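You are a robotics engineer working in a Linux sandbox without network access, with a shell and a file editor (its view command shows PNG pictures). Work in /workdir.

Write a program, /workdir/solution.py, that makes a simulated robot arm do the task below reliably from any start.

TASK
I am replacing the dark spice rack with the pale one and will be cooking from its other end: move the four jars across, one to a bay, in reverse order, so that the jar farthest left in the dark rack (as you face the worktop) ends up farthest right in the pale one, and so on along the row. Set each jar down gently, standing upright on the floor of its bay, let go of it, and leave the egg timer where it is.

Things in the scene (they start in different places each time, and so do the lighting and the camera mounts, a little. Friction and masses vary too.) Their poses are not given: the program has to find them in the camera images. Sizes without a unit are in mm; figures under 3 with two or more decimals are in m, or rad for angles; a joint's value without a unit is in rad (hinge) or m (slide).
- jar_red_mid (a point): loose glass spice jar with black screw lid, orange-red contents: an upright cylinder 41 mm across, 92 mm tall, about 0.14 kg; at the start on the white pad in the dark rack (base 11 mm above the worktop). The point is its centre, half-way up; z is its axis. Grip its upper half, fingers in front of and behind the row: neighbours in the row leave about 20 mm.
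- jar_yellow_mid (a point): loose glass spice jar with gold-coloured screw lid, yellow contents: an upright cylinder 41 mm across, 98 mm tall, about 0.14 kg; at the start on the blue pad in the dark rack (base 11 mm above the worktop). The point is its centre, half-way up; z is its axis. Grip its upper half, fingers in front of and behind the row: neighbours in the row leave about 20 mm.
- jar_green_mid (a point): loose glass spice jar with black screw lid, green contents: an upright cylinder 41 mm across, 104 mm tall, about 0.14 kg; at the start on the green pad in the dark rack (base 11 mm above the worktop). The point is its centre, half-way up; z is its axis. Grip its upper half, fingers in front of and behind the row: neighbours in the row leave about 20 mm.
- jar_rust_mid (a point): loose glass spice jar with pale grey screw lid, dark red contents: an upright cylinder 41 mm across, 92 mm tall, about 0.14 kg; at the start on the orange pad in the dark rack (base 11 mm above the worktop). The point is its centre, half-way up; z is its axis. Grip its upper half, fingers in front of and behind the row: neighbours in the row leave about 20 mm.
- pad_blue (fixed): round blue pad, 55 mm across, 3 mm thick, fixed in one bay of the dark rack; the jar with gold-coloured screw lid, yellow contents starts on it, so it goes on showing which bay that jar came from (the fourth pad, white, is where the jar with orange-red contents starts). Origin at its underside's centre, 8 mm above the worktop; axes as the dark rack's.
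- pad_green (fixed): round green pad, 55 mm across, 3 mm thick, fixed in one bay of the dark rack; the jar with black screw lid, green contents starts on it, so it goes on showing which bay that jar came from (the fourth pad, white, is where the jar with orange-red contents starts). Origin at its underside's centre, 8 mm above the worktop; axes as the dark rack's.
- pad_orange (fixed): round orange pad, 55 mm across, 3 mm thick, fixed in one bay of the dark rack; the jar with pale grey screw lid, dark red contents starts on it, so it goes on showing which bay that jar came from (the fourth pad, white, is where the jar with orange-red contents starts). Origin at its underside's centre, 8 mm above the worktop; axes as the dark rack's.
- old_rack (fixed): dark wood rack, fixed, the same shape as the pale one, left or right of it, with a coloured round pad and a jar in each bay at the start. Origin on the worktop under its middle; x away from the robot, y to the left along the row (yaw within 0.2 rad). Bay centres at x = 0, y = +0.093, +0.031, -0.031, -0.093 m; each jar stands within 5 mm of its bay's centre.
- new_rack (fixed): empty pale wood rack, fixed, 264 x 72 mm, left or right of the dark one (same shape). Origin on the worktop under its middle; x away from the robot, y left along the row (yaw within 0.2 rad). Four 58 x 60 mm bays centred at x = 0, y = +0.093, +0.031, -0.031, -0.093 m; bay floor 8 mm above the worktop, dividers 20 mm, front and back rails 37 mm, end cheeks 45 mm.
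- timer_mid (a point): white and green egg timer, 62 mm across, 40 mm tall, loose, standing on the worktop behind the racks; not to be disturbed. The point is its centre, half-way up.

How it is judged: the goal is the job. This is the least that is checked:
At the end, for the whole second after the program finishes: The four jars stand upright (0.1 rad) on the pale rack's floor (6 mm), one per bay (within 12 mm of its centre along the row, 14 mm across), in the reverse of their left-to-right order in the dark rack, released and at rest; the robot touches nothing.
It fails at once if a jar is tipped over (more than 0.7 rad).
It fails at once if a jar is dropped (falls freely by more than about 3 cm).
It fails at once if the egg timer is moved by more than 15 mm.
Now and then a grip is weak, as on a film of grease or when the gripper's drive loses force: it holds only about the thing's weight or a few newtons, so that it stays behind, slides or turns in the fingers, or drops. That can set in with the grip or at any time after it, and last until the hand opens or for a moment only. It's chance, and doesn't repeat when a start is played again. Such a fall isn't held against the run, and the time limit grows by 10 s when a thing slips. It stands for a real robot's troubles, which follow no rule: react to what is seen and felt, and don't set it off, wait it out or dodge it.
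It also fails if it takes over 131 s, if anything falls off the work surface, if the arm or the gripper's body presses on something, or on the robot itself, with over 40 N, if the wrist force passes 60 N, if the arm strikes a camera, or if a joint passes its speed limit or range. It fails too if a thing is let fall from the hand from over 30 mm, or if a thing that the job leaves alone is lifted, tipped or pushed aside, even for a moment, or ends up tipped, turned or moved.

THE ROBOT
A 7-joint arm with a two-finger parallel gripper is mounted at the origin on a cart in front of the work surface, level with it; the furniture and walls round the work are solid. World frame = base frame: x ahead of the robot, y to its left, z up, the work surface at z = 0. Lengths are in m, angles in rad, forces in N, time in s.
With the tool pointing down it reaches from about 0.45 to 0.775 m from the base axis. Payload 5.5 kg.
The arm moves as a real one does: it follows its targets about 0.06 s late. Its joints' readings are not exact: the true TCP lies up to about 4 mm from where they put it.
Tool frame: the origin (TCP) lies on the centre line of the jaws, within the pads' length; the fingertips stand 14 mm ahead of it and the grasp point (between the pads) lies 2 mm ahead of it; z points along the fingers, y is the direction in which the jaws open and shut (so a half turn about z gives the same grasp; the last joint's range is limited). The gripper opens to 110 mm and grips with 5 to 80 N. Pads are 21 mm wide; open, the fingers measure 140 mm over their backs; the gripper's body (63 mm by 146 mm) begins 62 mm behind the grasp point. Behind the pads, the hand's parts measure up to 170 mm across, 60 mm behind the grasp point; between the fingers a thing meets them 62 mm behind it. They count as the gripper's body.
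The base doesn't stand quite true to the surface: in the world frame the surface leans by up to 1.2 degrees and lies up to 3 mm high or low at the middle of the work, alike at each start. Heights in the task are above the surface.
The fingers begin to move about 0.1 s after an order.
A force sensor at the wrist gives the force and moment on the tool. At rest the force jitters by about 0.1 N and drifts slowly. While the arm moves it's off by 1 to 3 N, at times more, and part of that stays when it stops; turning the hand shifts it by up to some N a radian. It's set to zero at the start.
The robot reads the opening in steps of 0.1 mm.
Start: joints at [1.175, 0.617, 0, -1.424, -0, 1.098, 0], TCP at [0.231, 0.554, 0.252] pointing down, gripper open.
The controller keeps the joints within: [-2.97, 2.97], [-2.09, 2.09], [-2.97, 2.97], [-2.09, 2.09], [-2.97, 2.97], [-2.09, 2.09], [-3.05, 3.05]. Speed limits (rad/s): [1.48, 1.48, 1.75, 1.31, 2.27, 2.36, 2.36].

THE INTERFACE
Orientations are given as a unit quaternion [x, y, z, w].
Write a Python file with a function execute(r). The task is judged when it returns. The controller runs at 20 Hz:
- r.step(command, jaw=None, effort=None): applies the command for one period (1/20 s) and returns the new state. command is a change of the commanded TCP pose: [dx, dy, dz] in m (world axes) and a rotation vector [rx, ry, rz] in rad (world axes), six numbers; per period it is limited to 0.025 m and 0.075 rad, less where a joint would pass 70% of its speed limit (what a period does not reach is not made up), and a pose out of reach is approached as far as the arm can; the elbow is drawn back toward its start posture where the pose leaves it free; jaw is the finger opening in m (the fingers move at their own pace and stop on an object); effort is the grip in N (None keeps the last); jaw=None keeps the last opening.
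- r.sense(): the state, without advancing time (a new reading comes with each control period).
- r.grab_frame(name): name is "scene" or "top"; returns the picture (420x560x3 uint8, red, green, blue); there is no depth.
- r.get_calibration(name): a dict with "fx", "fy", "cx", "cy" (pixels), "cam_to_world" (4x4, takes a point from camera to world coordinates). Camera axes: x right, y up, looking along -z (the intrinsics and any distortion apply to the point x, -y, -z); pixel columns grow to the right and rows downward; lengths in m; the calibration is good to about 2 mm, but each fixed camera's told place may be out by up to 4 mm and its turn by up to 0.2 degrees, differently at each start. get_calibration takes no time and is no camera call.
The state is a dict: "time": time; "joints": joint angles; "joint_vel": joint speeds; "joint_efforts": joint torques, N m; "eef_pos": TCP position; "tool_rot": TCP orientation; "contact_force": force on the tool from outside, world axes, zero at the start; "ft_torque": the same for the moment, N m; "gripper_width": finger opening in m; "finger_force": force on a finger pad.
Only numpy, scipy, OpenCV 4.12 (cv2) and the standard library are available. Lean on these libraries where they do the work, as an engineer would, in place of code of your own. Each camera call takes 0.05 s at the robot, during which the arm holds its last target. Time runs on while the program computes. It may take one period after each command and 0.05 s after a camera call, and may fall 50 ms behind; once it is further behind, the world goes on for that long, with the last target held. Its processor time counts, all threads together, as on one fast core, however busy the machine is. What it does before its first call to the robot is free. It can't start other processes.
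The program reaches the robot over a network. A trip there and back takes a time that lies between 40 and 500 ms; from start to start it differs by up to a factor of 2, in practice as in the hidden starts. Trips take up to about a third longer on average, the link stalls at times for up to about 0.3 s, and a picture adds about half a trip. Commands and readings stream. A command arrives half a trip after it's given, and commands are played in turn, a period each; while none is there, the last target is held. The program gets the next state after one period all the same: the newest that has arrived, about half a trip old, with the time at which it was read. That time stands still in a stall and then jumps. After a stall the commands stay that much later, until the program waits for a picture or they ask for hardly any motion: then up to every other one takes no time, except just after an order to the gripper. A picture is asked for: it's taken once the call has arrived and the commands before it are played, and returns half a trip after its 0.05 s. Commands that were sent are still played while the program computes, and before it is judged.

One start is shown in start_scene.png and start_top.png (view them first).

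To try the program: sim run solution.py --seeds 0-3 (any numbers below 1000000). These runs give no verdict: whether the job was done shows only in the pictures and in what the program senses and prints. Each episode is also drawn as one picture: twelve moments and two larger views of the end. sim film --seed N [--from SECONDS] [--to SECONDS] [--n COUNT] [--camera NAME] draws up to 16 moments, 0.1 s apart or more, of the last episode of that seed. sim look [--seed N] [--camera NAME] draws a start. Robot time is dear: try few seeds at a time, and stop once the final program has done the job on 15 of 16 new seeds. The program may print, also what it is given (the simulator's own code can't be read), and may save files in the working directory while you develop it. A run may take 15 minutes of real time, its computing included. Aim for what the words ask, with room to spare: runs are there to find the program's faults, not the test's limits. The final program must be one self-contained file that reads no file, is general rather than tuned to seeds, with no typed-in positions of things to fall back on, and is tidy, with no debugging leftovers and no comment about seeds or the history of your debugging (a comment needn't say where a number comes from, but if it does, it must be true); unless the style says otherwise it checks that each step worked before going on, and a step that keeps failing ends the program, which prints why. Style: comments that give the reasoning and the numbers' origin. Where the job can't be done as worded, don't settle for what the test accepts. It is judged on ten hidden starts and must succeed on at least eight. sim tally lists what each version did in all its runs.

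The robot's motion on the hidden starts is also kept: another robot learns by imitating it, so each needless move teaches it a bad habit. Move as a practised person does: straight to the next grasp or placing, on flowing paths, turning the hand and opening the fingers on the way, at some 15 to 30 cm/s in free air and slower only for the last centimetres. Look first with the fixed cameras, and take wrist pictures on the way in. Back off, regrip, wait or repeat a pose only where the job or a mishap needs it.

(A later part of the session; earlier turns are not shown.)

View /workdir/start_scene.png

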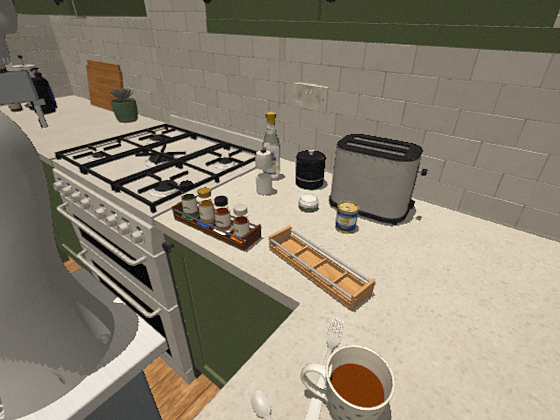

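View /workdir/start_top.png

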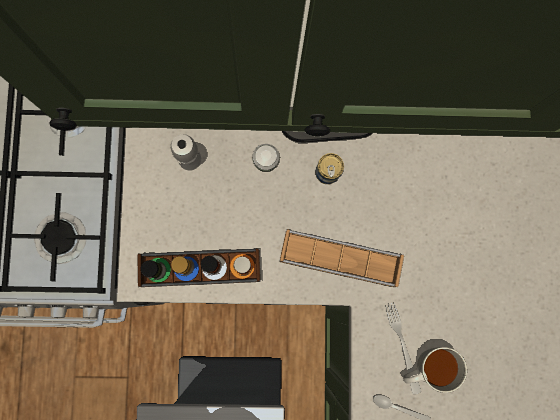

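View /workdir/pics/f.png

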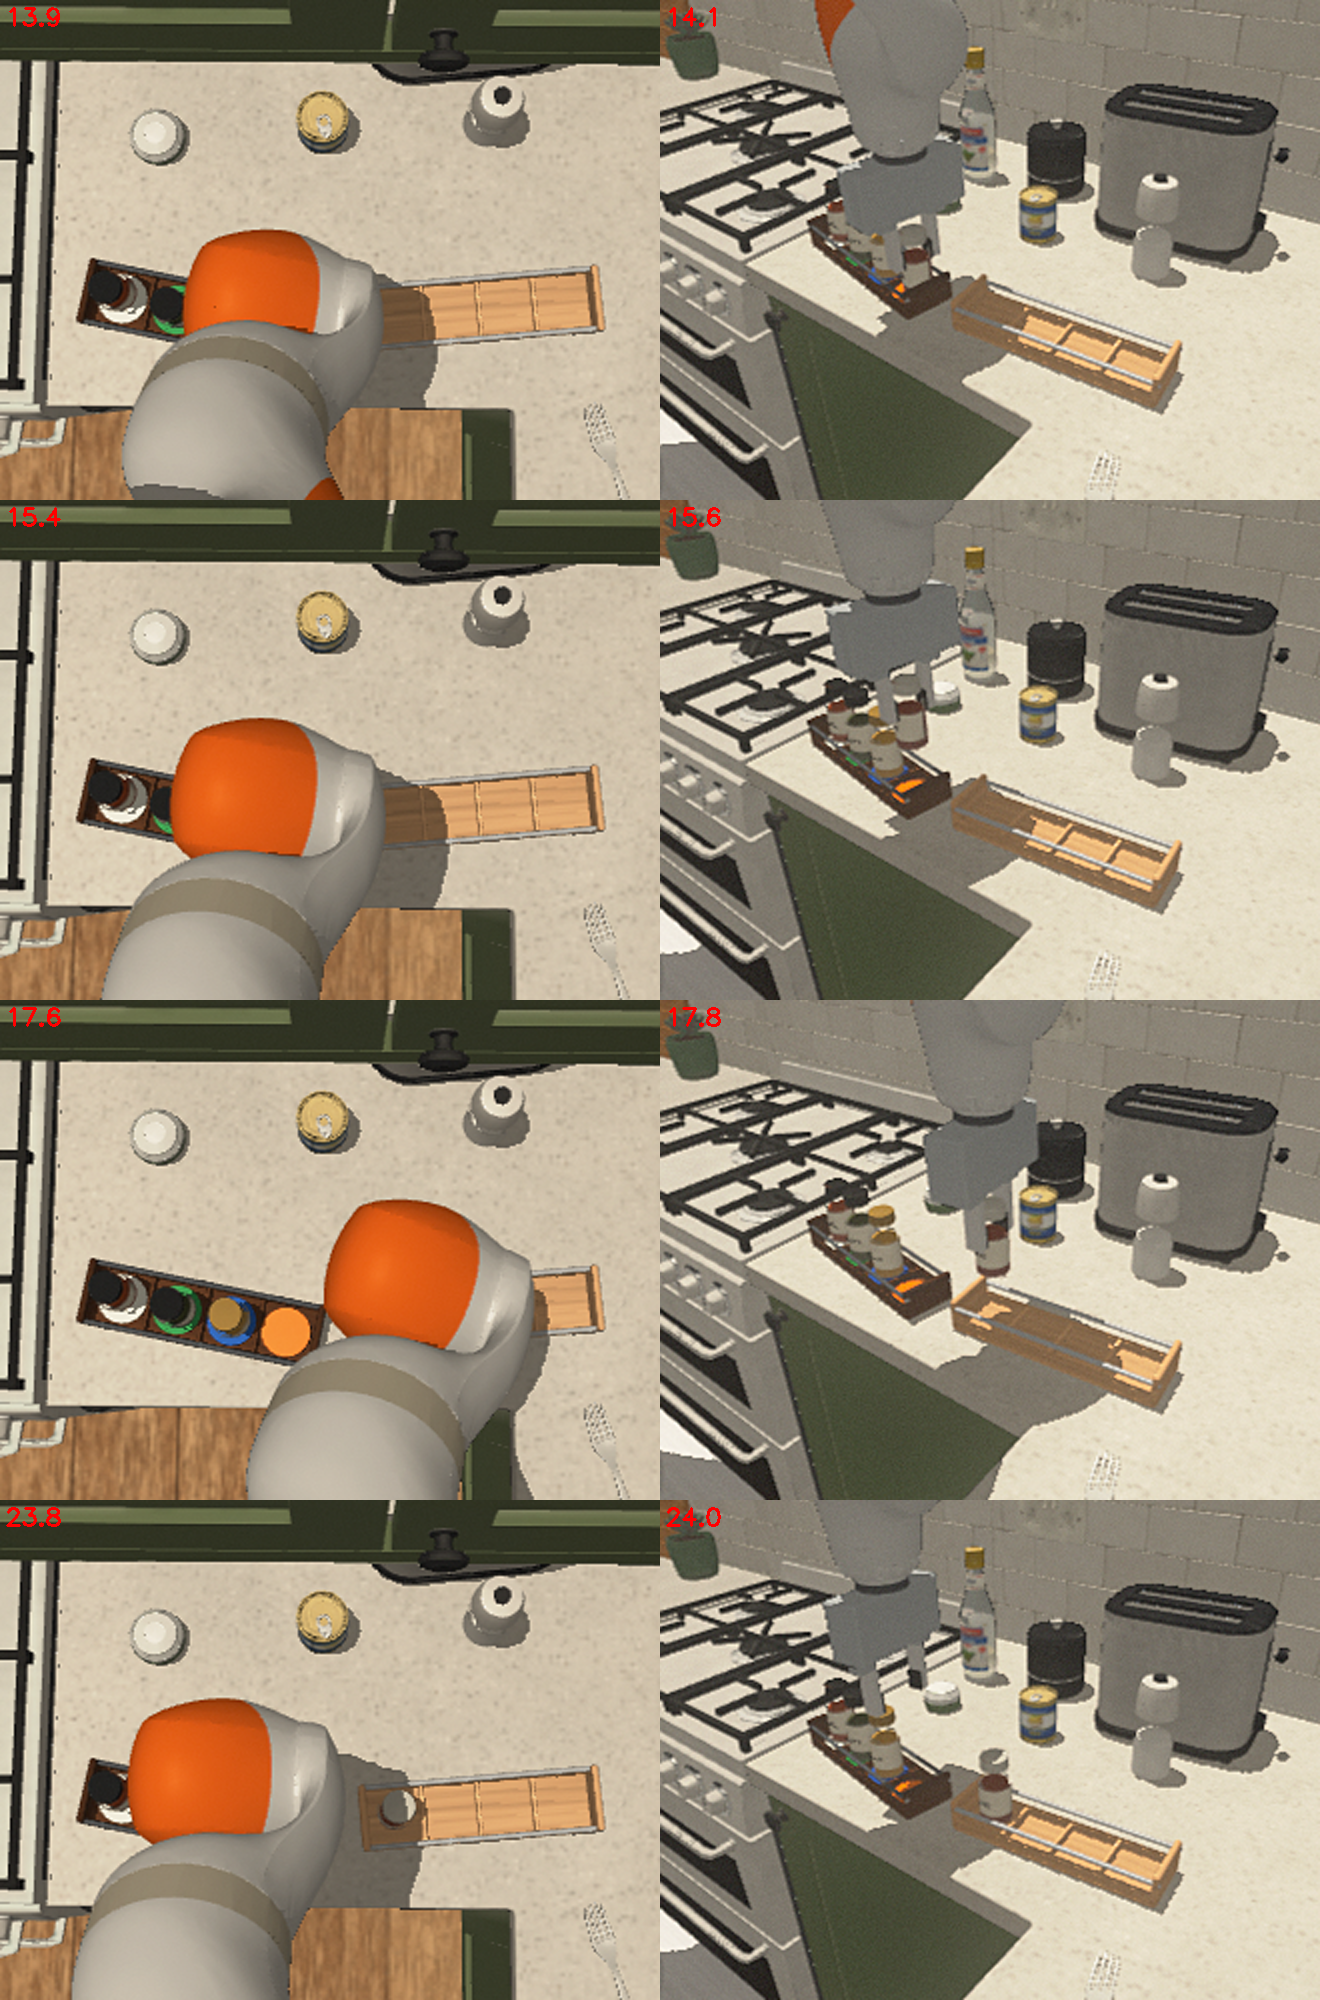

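```bash
cd /workdir; cat > dev/t3.py <<'E'
import pickle,glob,cv2,numpy as np
D=[pickle.load(open(f,'rb')) for f in sorted(glob.glob('data/p*.pkl'))]
d=D[0]
a=cv2.resize(d['top'][70:180,0:560,::-1],None,fx=3,fy=3,interpolation=cv2.INTER_CUBIC)
b=cv2.resize(d['scene'][0:220,0:560,::-1],None,fx=3,fy=3,interpolation=cv2.INTER_CUBIC)
im=np.vstack([a,b]); im=(255*(im/255.)**.6).astype(np.uint8)
cv2.imwrite('pics/f.png',im)
E
python3 dev/t3.py
```

View /workdir/pics/f.png

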